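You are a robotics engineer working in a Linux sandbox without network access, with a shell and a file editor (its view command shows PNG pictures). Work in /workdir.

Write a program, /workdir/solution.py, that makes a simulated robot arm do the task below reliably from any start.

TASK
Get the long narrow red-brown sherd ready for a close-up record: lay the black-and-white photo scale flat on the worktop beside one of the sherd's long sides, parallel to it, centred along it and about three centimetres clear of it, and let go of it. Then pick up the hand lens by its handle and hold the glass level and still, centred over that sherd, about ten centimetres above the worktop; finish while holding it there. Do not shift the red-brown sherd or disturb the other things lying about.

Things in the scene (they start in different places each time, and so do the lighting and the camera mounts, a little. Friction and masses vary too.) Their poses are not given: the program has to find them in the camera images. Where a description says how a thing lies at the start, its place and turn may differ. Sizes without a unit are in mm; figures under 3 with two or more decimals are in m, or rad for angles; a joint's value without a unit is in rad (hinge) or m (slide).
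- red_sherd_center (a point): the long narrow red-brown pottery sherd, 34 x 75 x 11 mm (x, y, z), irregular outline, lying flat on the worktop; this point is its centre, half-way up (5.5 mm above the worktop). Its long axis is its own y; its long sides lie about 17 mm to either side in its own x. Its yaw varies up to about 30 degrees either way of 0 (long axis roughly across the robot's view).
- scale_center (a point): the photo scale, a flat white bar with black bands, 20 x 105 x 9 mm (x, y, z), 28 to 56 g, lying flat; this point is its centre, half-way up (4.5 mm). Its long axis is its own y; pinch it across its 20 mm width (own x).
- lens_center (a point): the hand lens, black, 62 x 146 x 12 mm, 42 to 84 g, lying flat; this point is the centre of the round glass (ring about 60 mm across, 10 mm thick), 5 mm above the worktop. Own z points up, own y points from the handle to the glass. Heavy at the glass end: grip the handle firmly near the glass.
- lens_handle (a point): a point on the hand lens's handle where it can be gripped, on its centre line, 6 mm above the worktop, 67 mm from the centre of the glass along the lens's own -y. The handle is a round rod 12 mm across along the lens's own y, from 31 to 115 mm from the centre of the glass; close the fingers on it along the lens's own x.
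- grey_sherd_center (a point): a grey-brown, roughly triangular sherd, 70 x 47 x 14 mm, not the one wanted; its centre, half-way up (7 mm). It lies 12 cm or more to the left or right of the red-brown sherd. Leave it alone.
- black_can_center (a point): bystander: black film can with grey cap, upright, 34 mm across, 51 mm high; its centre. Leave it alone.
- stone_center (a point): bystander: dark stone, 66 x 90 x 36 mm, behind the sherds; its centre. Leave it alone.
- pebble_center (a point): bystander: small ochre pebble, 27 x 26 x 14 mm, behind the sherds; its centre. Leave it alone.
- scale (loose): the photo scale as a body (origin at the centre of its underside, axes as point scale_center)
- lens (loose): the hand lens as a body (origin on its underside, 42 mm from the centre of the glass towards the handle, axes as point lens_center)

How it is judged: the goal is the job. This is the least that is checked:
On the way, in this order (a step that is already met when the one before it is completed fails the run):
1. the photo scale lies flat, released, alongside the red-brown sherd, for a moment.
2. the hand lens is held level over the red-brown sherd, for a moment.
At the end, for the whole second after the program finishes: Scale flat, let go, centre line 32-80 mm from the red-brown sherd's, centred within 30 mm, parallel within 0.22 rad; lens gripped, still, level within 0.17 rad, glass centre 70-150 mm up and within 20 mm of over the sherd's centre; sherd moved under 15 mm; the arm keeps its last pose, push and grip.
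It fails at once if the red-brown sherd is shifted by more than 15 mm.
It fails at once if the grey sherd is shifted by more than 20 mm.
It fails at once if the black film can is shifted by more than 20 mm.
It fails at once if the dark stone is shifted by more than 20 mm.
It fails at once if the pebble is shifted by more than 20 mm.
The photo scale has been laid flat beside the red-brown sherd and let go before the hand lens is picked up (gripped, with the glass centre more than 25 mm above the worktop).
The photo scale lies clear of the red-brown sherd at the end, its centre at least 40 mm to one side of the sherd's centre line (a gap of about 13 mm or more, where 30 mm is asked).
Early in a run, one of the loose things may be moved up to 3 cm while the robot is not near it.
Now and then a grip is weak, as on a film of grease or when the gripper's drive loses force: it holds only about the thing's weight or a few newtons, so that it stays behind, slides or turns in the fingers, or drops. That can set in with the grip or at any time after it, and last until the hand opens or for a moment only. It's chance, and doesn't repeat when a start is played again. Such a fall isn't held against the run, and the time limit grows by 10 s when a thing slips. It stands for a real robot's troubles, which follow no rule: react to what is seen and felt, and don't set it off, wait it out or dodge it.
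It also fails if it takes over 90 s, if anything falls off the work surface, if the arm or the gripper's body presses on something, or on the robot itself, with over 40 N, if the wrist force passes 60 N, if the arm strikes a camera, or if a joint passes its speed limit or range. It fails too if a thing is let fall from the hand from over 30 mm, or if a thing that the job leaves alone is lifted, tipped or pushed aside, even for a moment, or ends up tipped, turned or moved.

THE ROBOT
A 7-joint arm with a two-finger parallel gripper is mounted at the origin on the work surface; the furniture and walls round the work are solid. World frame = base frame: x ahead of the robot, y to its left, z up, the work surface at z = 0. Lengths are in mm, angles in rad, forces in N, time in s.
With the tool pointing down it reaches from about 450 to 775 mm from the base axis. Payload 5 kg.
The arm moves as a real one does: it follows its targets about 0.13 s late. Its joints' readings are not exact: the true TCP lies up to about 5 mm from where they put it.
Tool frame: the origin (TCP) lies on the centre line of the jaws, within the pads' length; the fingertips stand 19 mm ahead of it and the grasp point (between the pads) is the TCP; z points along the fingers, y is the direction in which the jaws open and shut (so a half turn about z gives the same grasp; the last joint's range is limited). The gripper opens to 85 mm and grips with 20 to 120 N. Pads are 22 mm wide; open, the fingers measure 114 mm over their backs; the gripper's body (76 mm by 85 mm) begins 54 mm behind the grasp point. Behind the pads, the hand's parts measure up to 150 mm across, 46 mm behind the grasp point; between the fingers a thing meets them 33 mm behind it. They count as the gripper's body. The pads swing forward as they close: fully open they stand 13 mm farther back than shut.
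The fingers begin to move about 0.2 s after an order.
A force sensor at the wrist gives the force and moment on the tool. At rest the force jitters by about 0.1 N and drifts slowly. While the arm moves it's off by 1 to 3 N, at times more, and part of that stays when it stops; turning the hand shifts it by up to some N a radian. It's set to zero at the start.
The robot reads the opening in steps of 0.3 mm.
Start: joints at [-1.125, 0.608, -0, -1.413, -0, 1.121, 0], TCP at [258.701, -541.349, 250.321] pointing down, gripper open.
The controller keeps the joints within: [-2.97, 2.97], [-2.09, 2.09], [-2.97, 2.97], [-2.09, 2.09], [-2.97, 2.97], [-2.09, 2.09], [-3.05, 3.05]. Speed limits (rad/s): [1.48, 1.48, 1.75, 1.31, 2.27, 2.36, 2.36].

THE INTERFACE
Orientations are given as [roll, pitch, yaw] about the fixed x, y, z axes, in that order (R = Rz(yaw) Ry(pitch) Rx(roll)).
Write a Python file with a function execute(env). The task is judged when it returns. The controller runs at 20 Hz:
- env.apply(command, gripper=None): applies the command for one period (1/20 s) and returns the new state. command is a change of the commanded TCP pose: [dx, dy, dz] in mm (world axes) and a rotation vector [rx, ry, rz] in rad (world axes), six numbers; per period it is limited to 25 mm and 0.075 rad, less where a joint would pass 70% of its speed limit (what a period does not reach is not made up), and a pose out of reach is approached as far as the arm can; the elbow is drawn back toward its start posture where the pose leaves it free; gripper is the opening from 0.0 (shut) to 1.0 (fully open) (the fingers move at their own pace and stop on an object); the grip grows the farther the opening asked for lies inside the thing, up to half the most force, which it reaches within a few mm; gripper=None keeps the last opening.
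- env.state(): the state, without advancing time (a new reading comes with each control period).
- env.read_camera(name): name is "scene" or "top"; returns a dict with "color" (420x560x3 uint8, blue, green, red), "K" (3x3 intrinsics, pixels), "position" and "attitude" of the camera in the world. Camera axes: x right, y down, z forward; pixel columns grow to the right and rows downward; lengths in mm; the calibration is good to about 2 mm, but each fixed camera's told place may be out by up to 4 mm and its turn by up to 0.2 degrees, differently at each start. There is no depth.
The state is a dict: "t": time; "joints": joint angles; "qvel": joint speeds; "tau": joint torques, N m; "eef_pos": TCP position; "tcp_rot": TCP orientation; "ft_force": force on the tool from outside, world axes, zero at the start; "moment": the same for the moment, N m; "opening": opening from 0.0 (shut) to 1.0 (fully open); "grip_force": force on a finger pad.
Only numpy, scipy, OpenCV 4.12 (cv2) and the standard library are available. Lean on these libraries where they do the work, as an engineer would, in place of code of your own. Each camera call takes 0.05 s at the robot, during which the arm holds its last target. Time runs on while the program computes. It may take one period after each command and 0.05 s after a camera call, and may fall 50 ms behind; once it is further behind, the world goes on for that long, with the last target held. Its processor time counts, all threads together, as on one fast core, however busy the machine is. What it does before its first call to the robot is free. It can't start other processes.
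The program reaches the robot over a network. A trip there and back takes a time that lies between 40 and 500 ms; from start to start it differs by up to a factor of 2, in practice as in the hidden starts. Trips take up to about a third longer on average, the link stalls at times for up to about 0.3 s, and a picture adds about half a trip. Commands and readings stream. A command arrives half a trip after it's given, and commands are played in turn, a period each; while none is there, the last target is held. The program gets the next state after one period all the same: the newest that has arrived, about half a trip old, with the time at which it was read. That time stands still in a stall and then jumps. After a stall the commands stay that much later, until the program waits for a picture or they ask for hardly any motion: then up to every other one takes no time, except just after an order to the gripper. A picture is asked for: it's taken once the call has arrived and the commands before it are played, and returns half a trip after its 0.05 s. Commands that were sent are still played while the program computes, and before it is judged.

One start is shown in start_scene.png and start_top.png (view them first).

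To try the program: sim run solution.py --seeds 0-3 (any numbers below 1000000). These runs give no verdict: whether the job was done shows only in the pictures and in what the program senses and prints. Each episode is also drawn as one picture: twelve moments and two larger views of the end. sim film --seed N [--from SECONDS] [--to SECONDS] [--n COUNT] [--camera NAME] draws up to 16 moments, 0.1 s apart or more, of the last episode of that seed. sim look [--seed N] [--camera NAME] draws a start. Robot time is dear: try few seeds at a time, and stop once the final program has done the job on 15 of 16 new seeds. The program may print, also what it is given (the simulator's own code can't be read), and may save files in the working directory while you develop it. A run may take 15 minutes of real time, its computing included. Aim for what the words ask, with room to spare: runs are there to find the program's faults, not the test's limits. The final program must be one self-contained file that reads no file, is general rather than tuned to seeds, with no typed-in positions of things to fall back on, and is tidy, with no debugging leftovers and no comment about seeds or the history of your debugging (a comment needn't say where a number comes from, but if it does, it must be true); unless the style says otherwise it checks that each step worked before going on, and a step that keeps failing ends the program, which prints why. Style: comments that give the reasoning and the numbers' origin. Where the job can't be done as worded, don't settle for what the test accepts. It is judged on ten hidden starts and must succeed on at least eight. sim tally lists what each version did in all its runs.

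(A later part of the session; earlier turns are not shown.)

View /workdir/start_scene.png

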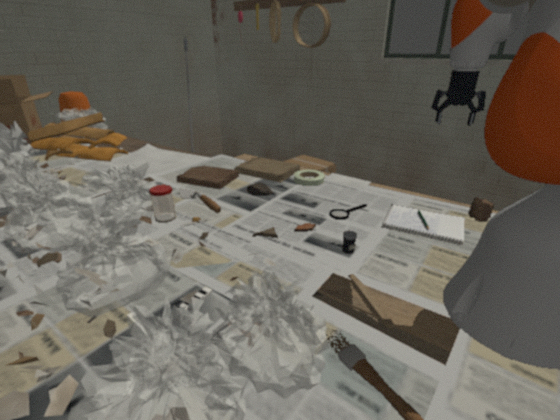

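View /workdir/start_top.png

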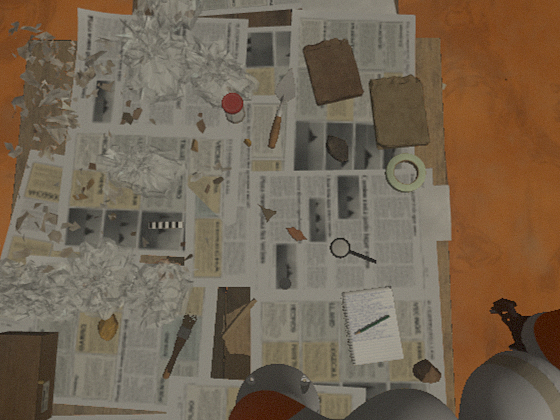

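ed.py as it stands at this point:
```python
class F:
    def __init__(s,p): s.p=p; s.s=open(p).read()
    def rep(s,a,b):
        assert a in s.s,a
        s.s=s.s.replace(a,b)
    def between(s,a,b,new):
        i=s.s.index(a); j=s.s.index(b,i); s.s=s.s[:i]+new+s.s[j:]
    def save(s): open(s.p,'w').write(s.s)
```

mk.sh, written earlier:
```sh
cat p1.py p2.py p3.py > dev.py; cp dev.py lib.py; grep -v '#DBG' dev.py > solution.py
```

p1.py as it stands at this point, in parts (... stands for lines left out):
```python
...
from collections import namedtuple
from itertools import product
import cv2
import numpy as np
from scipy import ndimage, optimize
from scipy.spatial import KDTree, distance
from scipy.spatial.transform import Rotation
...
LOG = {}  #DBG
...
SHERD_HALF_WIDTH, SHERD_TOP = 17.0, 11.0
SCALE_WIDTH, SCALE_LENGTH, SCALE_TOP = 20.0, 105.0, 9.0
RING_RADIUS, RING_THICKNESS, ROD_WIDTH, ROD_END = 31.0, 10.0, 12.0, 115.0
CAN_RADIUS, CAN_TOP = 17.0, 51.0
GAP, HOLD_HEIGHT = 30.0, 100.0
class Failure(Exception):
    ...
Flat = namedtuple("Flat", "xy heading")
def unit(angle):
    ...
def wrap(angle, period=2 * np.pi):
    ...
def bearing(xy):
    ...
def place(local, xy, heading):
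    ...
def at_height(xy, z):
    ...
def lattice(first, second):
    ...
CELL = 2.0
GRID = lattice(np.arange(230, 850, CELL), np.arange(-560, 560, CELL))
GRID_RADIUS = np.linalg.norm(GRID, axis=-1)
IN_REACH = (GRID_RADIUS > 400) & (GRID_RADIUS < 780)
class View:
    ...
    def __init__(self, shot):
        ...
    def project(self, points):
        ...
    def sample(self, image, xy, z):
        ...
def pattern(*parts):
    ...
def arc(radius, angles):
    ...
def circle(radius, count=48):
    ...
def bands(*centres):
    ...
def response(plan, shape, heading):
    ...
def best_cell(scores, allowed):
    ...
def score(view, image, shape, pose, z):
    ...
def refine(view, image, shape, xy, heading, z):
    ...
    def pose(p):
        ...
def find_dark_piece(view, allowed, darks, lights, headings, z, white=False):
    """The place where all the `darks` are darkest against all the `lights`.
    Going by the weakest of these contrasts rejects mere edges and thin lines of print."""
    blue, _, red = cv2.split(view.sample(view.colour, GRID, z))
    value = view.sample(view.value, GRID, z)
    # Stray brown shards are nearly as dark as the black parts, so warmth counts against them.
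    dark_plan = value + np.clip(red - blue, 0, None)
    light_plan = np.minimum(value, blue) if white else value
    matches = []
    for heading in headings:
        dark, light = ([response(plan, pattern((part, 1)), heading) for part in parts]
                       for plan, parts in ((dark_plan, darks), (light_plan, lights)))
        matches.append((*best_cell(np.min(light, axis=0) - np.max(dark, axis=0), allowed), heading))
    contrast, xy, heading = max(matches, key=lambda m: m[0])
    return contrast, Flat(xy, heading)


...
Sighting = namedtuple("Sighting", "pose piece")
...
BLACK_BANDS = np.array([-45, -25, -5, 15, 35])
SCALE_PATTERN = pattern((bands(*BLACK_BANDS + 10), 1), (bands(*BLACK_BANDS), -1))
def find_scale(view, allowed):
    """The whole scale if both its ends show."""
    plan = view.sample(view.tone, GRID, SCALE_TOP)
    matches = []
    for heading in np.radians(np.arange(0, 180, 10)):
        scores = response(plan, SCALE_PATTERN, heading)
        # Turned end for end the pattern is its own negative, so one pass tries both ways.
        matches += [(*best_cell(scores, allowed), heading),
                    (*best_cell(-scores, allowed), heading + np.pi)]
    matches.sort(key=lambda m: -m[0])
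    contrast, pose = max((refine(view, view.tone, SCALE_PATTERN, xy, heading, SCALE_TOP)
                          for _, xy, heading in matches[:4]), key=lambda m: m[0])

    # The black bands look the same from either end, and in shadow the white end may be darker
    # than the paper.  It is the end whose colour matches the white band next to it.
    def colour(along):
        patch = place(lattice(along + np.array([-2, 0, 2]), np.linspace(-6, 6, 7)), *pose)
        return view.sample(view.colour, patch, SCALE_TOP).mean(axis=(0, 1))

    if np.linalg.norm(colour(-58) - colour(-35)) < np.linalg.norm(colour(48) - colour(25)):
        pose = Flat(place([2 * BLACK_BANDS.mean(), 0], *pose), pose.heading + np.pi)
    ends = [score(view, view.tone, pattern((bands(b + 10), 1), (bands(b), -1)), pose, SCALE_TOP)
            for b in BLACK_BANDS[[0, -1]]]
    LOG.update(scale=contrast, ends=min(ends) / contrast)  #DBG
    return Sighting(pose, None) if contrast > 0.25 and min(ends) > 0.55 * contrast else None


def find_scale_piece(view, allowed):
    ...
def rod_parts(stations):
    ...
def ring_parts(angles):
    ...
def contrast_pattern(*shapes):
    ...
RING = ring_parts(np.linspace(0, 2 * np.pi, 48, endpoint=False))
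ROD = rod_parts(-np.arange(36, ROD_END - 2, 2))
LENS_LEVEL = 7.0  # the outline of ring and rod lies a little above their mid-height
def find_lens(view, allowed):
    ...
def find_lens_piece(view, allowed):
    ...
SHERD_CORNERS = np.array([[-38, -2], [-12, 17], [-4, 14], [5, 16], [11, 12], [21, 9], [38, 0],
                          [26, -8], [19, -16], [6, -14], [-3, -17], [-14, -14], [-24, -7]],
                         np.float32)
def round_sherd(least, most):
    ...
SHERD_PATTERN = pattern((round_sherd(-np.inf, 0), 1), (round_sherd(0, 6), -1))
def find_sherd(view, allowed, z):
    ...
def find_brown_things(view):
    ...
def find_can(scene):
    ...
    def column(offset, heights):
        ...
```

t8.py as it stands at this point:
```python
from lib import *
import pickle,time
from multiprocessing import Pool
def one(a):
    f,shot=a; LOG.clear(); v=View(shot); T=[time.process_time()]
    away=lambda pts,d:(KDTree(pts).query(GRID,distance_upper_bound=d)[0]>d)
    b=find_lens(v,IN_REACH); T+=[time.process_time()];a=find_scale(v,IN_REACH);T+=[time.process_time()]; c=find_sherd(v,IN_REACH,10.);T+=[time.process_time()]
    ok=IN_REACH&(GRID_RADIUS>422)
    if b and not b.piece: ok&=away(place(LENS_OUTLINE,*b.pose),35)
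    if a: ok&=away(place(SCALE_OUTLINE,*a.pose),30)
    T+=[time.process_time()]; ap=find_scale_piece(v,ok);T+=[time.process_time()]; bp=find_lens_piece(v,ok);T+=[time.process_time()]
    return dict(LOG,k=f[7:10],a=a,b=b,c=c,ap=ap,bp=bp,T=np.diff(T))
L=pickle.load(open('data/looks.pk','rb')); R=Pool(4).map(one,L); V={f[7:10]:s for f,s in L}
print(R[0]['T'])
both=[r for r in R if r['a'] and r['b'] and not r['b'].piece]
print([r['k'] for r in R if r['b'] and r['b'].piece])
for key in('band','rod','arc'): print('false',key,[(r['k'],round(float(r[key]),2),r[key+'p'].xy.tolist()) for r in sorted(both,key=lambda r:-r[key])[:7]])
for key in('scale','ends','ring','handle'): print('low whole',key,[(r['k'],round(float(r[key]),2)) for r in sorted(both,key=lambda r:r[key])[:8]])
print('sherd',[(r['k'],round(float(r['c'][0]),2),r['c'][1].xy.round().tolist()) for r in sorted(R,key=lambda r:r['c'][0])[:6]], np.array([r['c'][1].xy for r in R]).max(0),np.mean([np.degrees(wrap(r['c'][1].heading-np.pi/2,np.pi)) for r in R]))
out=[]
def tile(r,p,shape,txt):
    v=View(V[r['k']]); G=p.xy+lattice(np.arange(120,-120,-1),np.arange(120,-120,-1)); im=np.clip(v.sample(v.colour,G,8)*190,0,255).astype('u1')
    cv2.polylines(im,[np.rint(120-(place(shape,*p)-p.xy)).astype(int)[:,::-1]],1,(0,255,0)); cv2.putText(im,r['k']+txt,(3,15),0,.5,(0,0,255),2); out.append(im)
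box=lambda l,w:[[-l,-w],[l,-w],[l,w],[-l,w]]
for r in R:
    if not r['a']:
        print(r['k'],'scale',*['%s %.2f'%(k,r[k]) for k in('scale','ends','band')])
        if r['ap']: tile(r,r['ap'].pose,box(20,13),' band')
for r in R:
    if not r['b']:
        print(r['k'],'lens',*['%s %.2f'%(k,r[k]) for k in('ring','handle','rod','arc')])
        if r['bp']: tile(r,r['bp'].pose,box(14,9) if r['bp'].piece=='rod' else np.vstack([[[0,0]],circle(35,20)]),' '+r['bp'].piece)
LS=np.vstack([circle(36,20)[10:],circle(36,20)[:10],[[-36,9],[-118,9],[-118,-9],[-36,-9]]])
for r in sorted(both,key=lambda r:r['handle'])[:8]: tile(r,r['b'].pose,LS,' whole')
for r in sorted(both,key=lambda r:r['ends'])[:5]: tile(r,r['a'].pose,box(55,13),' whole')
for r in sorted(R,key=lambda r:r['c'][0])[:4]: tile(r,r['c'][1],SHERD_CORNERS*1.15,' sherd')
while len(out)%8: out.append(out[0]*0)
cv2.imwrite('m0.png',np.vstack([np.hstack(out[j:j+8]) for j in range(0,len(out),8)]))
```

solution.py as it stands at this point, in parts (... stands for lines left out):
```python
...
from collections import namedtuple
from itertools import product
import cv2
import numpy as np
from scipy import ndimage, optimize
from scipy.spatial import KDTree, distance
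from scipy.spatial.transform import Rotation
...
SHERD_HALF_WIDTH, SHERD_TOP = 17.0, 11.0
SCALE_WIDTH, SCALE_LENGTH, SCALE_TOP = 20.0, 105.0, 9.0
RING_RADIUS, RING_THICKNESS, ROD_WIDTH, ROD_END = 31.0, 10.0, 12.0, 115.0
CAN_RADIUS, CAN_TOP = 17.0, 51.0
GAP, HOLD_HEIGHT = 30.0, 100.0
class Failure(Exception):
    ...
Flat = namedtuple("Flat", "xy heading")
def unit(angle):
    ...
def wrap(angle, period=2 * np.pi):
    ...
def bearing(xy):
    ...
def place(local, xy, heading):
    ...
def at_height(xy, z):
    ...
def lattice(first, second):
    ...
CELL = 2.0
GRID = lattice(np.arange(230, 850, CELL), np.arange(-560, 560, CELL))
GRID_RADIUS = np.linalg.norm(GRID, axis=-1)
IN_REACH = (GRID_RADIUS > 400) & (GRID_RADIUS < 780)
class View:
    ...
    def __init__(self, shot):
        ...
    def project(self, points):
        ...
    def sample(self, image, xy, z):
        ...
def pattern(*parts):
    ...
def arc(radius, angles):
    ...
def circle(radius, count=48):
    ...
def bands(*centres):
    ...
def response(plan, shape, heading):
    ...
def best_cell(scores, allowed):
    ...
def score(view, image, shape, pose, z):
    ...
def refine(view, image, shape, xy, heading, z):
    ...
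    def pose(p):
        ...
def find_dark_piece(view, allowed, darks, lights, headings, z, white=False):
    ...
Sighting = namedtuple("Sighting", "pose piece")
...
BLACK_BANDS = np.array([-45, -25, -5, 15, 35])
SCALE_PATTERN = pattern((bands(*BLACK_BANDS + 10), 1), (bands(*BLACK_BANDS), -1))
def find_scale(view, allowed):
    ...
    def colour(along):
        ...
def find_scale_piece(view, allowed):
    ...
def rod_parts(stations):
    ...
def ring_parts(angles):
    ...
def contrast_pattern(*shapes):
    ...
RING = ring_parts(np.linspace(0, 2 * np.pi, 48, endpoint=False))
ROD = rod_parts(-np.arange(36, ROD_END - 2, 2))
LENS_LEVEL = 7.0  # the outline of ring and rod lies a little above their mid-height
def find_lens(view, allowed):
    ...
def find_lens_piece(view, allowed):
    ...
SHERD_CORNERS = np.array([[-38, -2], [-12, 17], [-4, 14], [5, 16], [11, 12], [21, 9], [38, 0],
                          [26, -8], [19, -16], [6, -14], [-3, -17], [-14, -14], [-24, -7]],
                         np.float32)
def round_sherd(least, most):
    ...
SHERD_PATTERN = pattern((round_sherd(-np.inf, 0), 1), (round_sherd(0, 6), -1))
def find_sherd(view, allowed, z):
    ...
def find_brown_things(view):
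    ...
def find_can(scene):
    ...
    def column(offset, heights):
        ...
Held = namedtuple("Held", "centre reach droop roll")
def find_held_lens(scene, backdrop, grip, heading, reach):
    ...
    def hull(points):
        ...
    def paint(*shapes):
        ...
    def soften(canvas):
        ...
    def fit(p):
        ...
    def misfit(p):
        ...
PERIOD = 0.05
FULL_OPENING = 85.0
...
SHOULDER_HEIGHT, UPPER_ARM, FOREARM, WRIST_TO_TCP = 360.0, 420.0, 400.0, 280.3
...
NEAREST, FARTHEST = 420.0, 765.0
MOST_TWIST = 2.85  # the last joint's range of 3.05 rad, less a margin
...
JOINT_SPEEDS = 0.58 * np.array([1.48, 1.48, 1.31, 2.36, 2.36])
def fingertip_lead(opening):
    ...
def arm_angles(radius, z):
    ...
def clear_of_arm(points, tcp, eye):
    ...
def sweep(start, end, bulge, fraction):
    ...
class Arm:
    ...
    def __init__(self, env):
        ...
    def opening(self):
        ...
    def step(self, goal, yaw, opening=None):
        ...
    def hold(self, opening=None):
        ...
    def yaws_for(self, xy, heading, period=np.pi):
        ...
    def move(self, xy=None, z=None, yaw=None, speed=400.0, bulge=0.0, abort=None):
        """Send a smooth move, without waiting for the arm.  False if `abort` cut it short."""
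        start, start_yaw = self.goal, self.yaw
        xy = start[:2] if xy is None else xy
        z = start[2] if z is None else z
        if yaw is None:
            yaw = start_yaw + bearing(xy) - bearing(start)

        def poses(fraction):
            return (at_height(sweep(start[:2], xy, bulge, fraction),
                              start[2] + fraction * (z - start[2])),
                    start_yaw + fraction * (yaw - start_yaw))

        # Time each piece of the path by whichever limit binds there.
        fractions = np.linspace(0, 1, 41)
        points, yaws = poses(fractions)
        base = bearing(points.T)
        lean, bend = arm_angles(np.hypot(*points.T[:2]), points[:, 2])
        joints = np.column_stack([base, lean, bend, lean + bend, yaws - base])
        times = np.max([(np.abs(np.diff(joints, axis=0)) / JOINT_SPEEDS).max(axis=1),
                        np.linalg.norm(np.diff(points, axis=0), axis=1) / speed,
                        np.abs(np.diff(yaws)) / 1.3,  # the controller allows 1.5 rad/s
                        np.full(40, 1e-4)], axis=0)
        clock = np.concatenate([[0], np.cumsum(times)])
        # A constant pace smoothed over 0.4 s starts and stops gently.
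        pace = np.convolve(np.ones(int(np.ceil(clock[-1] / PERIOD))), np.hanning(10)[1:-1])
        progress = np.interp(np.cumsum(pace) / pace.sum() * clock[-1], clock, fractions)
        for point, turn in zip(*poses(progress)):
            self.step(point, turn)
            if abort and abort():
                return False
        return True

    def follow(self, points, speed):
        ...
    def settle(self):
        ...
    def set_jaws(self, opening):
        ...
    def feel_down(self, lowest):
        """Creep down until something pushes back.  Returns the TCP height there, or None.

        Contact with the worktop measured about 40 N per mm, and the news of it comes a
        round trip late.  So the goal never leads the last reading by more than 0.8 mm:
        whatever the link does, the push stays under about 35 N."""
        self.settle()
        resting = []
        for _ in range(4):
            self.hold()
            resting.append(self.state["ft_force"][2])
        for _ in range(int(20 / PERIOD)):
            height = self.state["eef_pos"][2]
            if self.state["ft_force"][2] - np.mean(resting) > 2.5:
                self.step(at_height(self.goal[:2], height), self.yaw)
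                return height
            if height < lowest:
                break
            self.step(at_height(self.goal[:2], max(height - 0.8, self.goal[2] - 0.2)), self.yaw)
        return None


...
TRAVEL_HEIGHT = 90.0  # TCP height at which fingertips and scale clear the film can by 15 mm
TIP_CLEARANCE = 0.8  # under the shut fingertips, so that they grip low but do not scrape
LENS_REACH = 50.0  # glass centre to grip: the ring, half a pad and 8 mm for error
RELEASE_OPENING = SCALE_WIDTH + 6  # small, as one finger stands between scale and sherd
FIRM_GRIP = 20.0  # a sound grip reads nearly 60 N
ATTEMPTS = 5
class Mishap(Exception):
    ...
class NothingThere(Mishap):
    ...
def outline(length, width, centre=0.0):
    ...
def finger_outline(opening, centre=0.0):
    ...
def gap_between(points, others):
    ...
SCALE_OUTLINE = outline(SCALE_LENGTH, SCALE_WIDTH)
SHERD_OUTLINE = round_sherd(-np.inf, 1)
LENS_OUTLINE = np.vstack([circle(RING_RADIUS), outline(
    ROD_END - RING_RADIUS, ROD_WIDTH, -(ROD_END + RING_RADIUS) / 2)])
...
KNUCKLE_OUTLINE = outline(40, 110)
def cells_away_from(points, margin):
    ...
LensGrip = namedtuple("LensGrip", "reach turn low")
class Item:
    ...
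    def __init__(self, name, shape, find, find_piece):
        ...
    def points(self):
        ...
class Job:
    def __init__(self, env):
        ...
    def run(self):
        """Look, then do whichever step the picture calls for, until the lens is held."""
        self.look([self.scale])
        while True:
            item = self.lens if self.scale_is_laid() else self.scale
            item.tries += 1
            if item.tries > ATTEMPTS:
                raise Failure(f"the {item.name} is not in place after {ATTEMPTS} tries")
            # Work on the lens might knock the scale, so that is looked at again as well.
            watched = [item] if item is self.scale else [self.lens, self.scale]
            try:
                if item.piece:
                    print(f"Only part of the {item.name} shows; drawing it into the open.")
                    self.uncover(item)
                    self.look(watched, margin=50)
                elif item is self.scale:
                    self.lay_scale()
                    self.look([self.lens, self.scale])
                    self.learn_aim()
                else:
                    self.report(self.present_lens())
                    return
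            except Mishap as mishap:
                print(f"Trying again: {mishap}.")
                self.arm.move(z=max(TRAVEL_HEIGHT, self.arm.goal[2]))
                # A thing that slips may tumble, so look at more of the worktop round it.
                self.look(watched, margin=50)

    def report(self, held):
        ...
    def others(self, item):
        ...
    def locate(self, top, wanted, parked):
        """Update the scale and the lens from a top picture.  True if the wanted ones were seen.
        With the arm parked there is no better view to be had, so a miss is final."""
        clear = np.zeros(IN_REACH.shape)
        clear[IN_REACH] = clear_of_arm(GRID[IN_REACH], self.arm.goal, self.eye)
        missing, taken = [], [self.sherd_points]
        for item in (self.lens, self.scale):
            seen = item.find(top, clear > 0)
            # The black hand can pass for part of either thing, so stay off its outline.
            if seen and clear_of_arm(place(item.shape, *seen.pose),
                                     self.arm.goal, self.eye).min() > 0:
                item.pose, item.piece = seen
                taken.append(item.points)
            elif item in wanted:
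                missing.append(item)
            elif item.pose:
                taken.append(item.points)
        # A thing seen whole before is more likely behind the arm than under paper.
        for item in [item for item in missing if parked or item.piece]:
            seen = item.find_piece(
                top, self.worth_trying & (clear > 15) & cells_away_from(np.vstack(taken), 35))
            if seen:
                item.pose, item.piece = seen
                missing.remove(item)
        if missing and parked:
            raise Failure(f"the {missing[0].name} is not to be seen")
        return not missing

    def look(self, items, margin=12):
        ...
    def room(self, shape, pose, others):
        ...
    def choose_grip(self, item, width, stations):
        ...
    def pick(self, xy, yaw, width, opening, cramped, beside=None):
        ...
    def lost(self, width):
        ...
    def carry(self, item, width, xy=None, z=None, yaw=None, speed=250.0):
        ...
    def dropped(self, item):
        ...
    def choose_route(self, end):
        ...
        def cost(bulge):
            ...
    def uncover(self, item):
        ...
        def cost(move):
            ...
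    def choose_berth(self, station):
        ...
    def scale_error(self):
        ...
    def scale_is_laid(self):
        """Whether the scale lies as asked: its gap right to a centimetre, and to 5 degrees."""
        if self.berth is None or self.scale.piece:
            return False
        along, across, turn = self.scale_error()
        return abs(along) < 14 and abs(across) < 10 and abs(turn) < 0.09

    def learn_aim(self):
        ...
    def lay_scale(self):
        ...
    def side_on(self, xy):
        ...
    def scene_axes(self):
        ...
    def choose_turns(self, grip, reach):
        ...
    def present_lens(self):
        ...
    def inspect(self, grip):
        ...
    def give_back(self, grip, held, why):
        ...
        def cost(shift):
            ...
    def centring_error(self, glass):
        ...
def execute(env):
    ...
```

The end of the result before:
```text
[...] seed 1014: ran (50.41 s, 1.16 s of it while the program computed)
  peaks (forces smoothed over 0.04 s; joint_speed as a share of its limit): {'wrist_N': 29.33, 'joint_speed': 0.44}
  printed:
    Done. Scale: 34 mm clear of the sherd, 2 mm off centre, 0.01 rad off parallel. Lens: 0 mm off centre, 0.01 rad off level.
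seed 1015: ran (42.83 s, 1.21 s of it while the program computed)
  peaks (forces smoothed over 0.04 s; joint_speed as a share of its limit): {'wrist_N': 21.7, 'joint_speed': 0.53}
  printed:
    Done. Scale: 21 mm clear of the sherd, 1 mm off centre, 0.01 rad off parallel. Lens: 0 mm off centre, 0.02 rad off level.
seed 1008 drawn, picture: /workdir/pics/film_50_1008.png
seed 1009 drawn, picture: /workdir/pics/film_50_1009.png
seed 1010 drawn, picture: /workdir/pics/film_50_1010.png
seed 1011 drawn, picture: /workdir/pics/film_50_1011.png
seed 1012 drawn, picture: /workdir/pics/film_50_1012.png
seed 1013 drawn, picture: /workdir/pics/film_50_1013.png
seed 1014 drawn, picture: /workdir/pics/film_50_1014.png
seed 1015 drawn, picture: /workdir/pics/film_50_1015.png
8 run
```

```bash
cd /workdir; sim film --seed 1001 --from 10 --to 21 --n 8; python3 - <<'E'
import cv2,numpy as np,glob
t=[]
for s in range(1000,1016):
    im=cv2.imread(glob.glob(f'pics/film_*_{s}.png')[0])
    a=cv2.resize(im[:225,:300],(600,450),interpolation=cv2.INTER_CUBIC)[160:300,160:410]; b=im[675:,600:][160:300,160:410]
    x=cv2.resize(np.vstack([a,b]),None,fx=1.6,fy=1.6,interpolation=cv2.INTER_CUBIC); x=cv2.convertScaleAbs(x,alpha=150/x.mean()); cv2.putText(x,str(s),(3,18),0,.7,(0,0,255),2); t.append(x)
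cv2.imwrite('m0.png',np.vstack([np.hstack(t[j:j+4]) for j in range(0,16,4)]))
E
ls -t pics | head -1
```

View /workdir/m0.png

View /workdir/pics/film_50_1009.png

View /workdir/pics/part_3_1001.png

```text
picture: /workdir/pics/part_3_1001.png
part_3_1001.png
```

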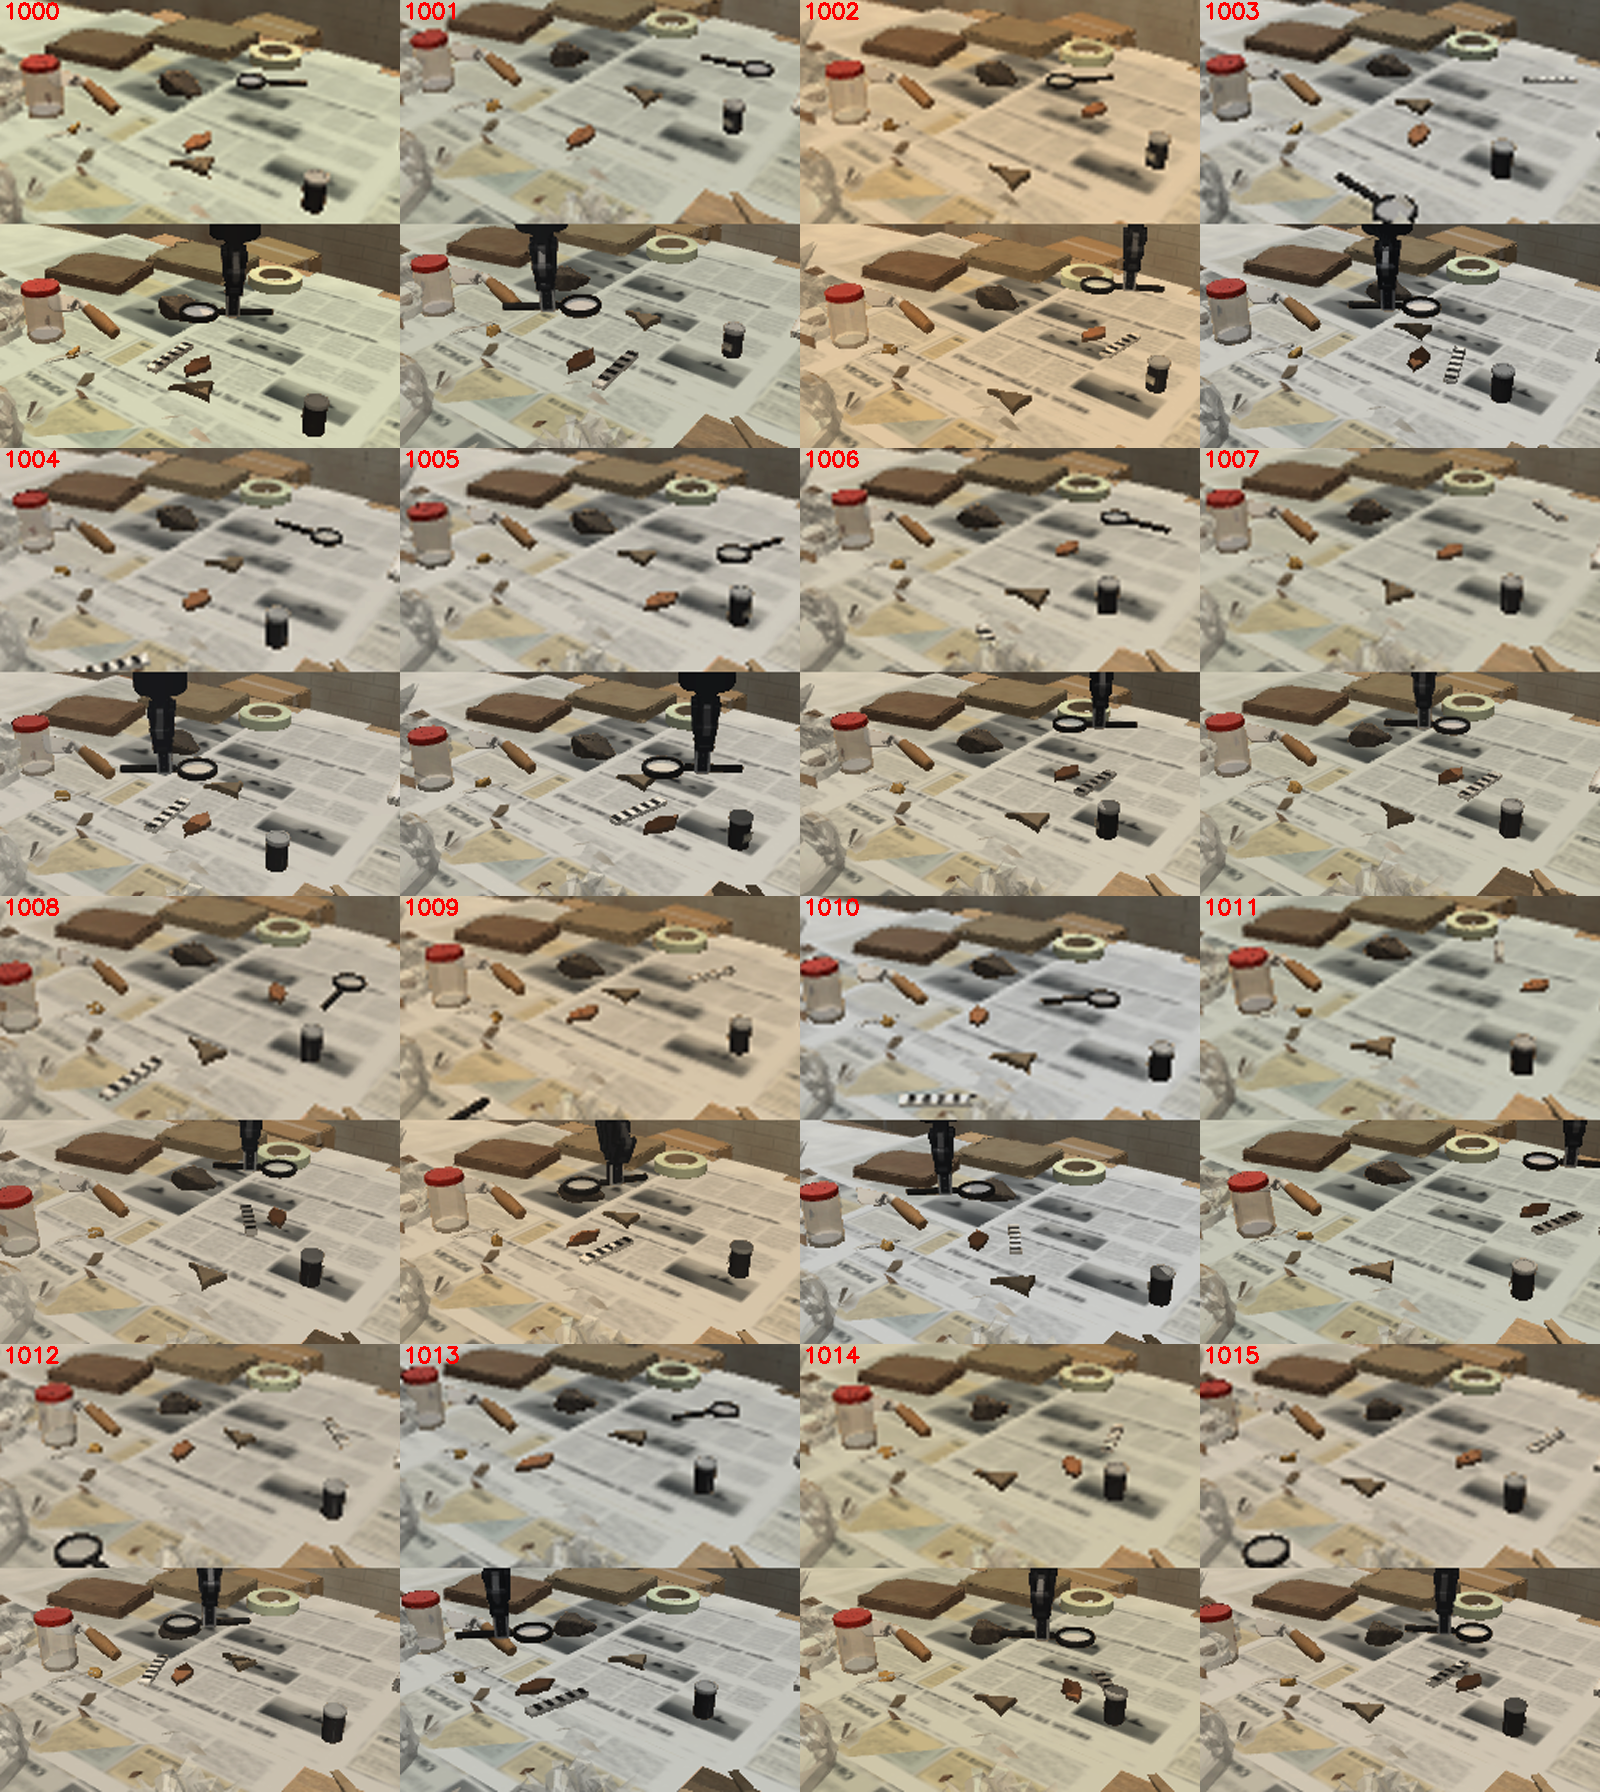

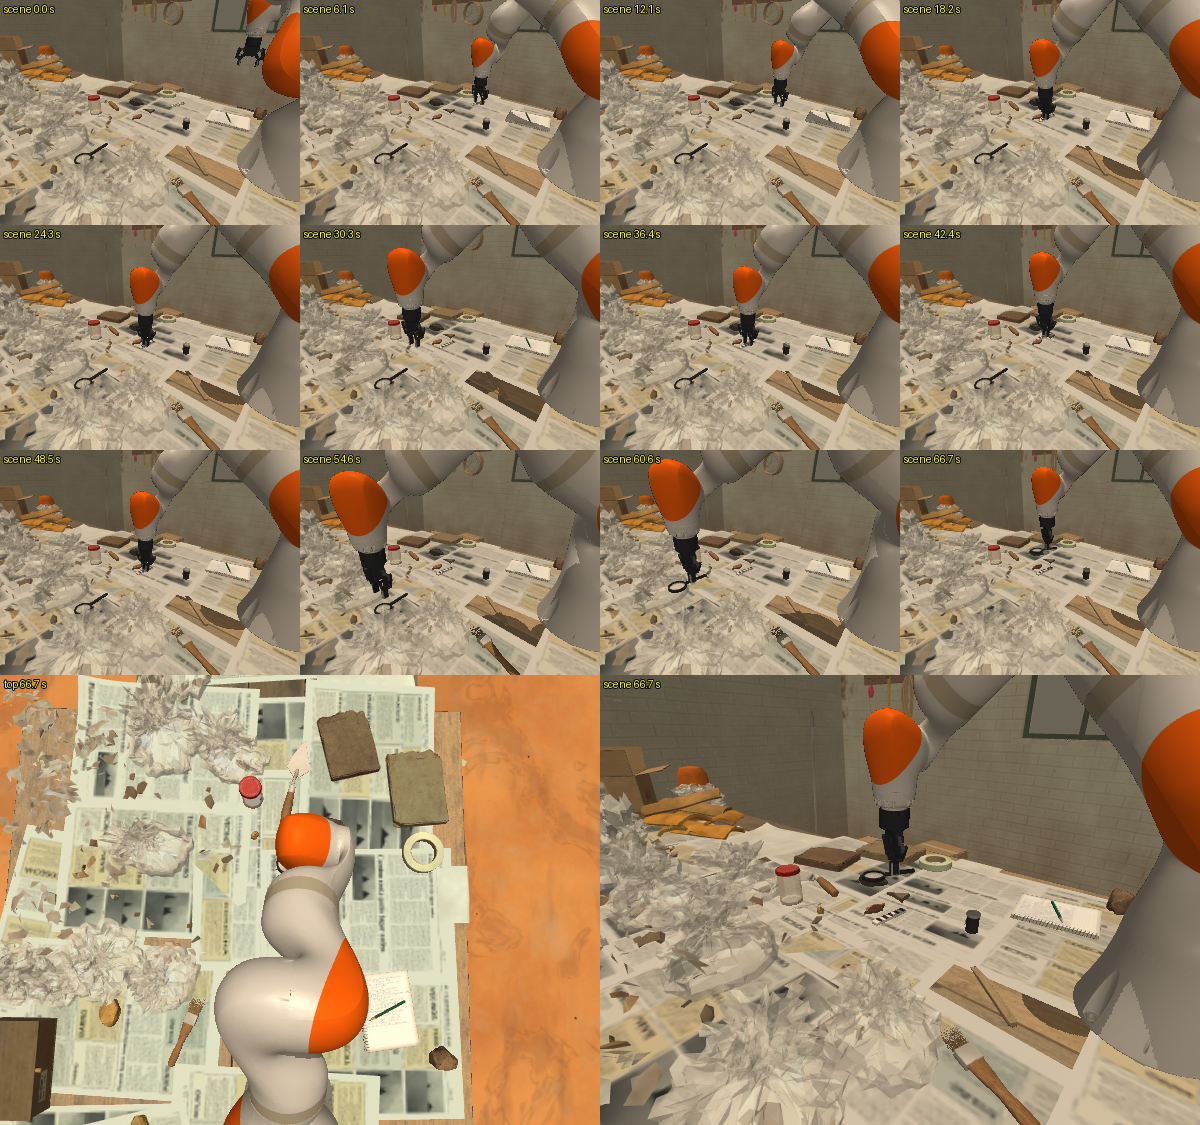

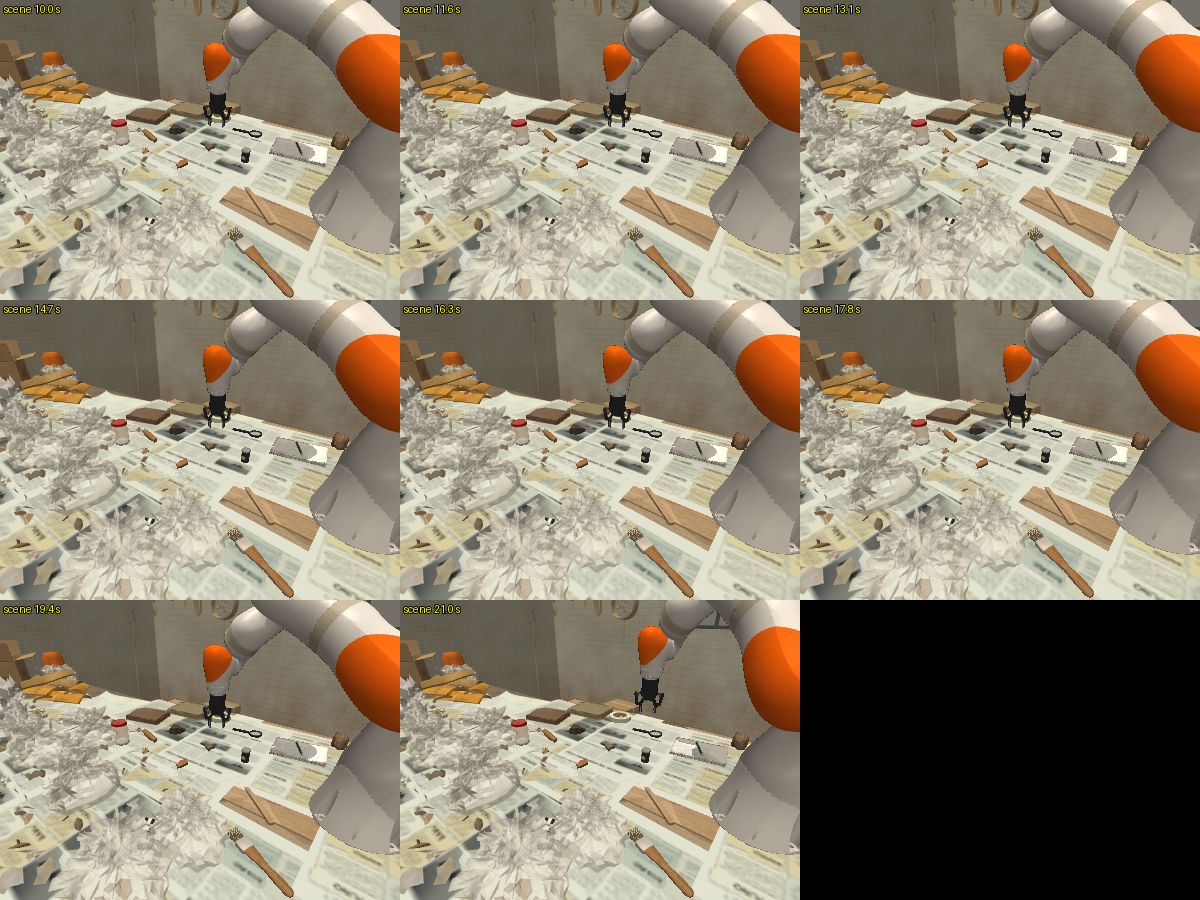

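```bash
cd /workdir; python3 - <<'E'
from ed import F
f=F('p1.py')
f.rep('''    blue, _, red = cv2.split(view.sample(view.colour, GRID, z))
''','''    blue, green, red = cv2.split(view.sample(view.colour, GRID, z))
''')
f.rep('''    matches = []
    for heading in headings:
        dark, light''','''    # The pale green tape roll has dark edges that would pass, so it is never light ground.
    greenish = cv2.blur(np.minimum(green - red + 0.02, green - blue - 0.1), (5, 5)) > 0
    light_plan = np.where(ndimage.binary_dilation(greenish, iterations=2), 0, light_plan)
    matches = []
    for heading in headings:
        dark, light''')
f.save()
f=F('p3.py')
f.rep('''            seen = item.find_piece(
                top, self.worth_trying & (clear > 15) & cells_away_from(np.vstack(taken), 35))
''','''            allowed = self.worth_trying & (clear > 15) & cells_away_from(np.vstack(taken), 35)
            if not parked:
                # The arm's shadow can dim a piece below look-alikes elsewhere, so keep to
                # where it was, give or take the length of one pull.
                allowed &= ~cells_away_from([item.pose.xy], 150)
            seen = item.find_piece(top, allowed)
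''')
f.rep("the push stays under about 35 N","the push stays under about 40 N")
f.rep('''without waiting for the arm.  False if `abort` cut it short."""''','''without waiting for the arm.  It ends early if `abort` says so."""''')
f.rep("                return False\n        return True\n","                return\n")
f.rep('''                    self.learn_aim()
''','''                    self.learn_aim()
                    if not self.scale_is_laid():
                        print("Trying again: the scale does not lie where it should.")
''')
f.save()
E
sh mk.sh; python3 t8.py | grep -vE "^low|^sherd"; python3 -c "
from lib import *
import pickle
L=pickle.load(open('data/looks.pk','rb'));acc=0
for f,s in L:
    v=View(s); b,g,r=cv2.split(v.sample(v.colour,GRID,8)); acc=acc+(cv2.blur(np.minimum(g-r+.02,g-b-.1),(5,5))>0)
cv2.imwrite('m1.png',np.hstack([np.clip(v.sample(v.grey,GRID,8)*190,0,255),acc/len(L)*255])[::-1].astype('u1'))"
```

View /workdir/m1.png

View /workdir/m0.png

```text
[0.02713282 0.1826927  0.11330361 0.01961875 0.21453072 0.87113212]
['124', '131', '172']
false band [('234', 0.49, [426.0, 266.0]), ('117', 0.49, [426.0, 268.0]), ('205', 0.47, [426.0, 266.0]), ('111', 0.46, [426.0, 268.0]), ('106', 0.44, [426.0, 266.0]), ('255', 0.42, [628.0, -260.0]), ('107', 0.42, [636.0, -260.0])]
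false rod [('106', 0.43, [424.0, 270.0]), ('234', 0.43, [424.0, 270.0]), ('117', 0.42, [426.0, 268.0]), ('205', 0.42, [426.0, 266.0]), ('179', 0.41, [332.0, -332.0]), ('115', 0.41, [628.0, -260.0]), ('101', 0.4, [632.0, -260.0])]
false arc [('155', 0.36, [230.0, 504.0]), ('185', 0.35, [230.0, 504.0]), ('210', 0.35, [676.0, -356.0]), ('225', 0.34, [674.0, -358.0]), ('182', 0.33, [230.0, 510.0]), ('248', 0.33, [230.0, 504.0]), ('181', 0.32, [674.0, -356.0])]
100 scale scale 0.19 ends 0.36 band 0.57
109 scale scale 0.38 ends -0.08 band 0.68
126 scale scale 0.31 ends -0.05 band 0.67
134 scale scale 0.17 ends 0.40 band 0.59
136 scale scale 0.45 ends 0.25 band 0.68
166 scale scale 0.49 ends 0.30 band 0.71
167 scale scale 0.44 ends 0.18 band 0.67
187 scale scale 0.18 ends -0.01 band 0.46
193 scale scale 0.21 ends -0.11 band 0.39
213 scale scale 0.14 ends 0.18 band 0.38
217 scale scale 0.37 ends 0.52 band 0.73
224 scale scale 0.16 ends 0.50 band 0.59
235 scale scale 0.39 ends 0.34 band 0.65
252 scale scale 0.24 ends 0.10 band 0.45
114 lens ring 0.39 handle 0.17 rod 0.65 arc 0.35
121 lens ring 0.34 handle 0.57 rod 0.33 arc 0.31
127 lens ring 0.66 handle 0.18 rod 0.41 arc 0.59
149 lens ring 0.35 handle 0.13 rod 0.61 arc 0.23
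159 lens ring 0.42 handle 0.74 rod 0.74 arc 0.39
197 lens ring 0.24 handle 1.05 rod 0.57 arc 0.32
253 lens ring 0.45 handle 1.35 rod 0.58 arc 0.64
257 lens ring 0.49 handle 0.24 rod 0.40 arc 0.50
```

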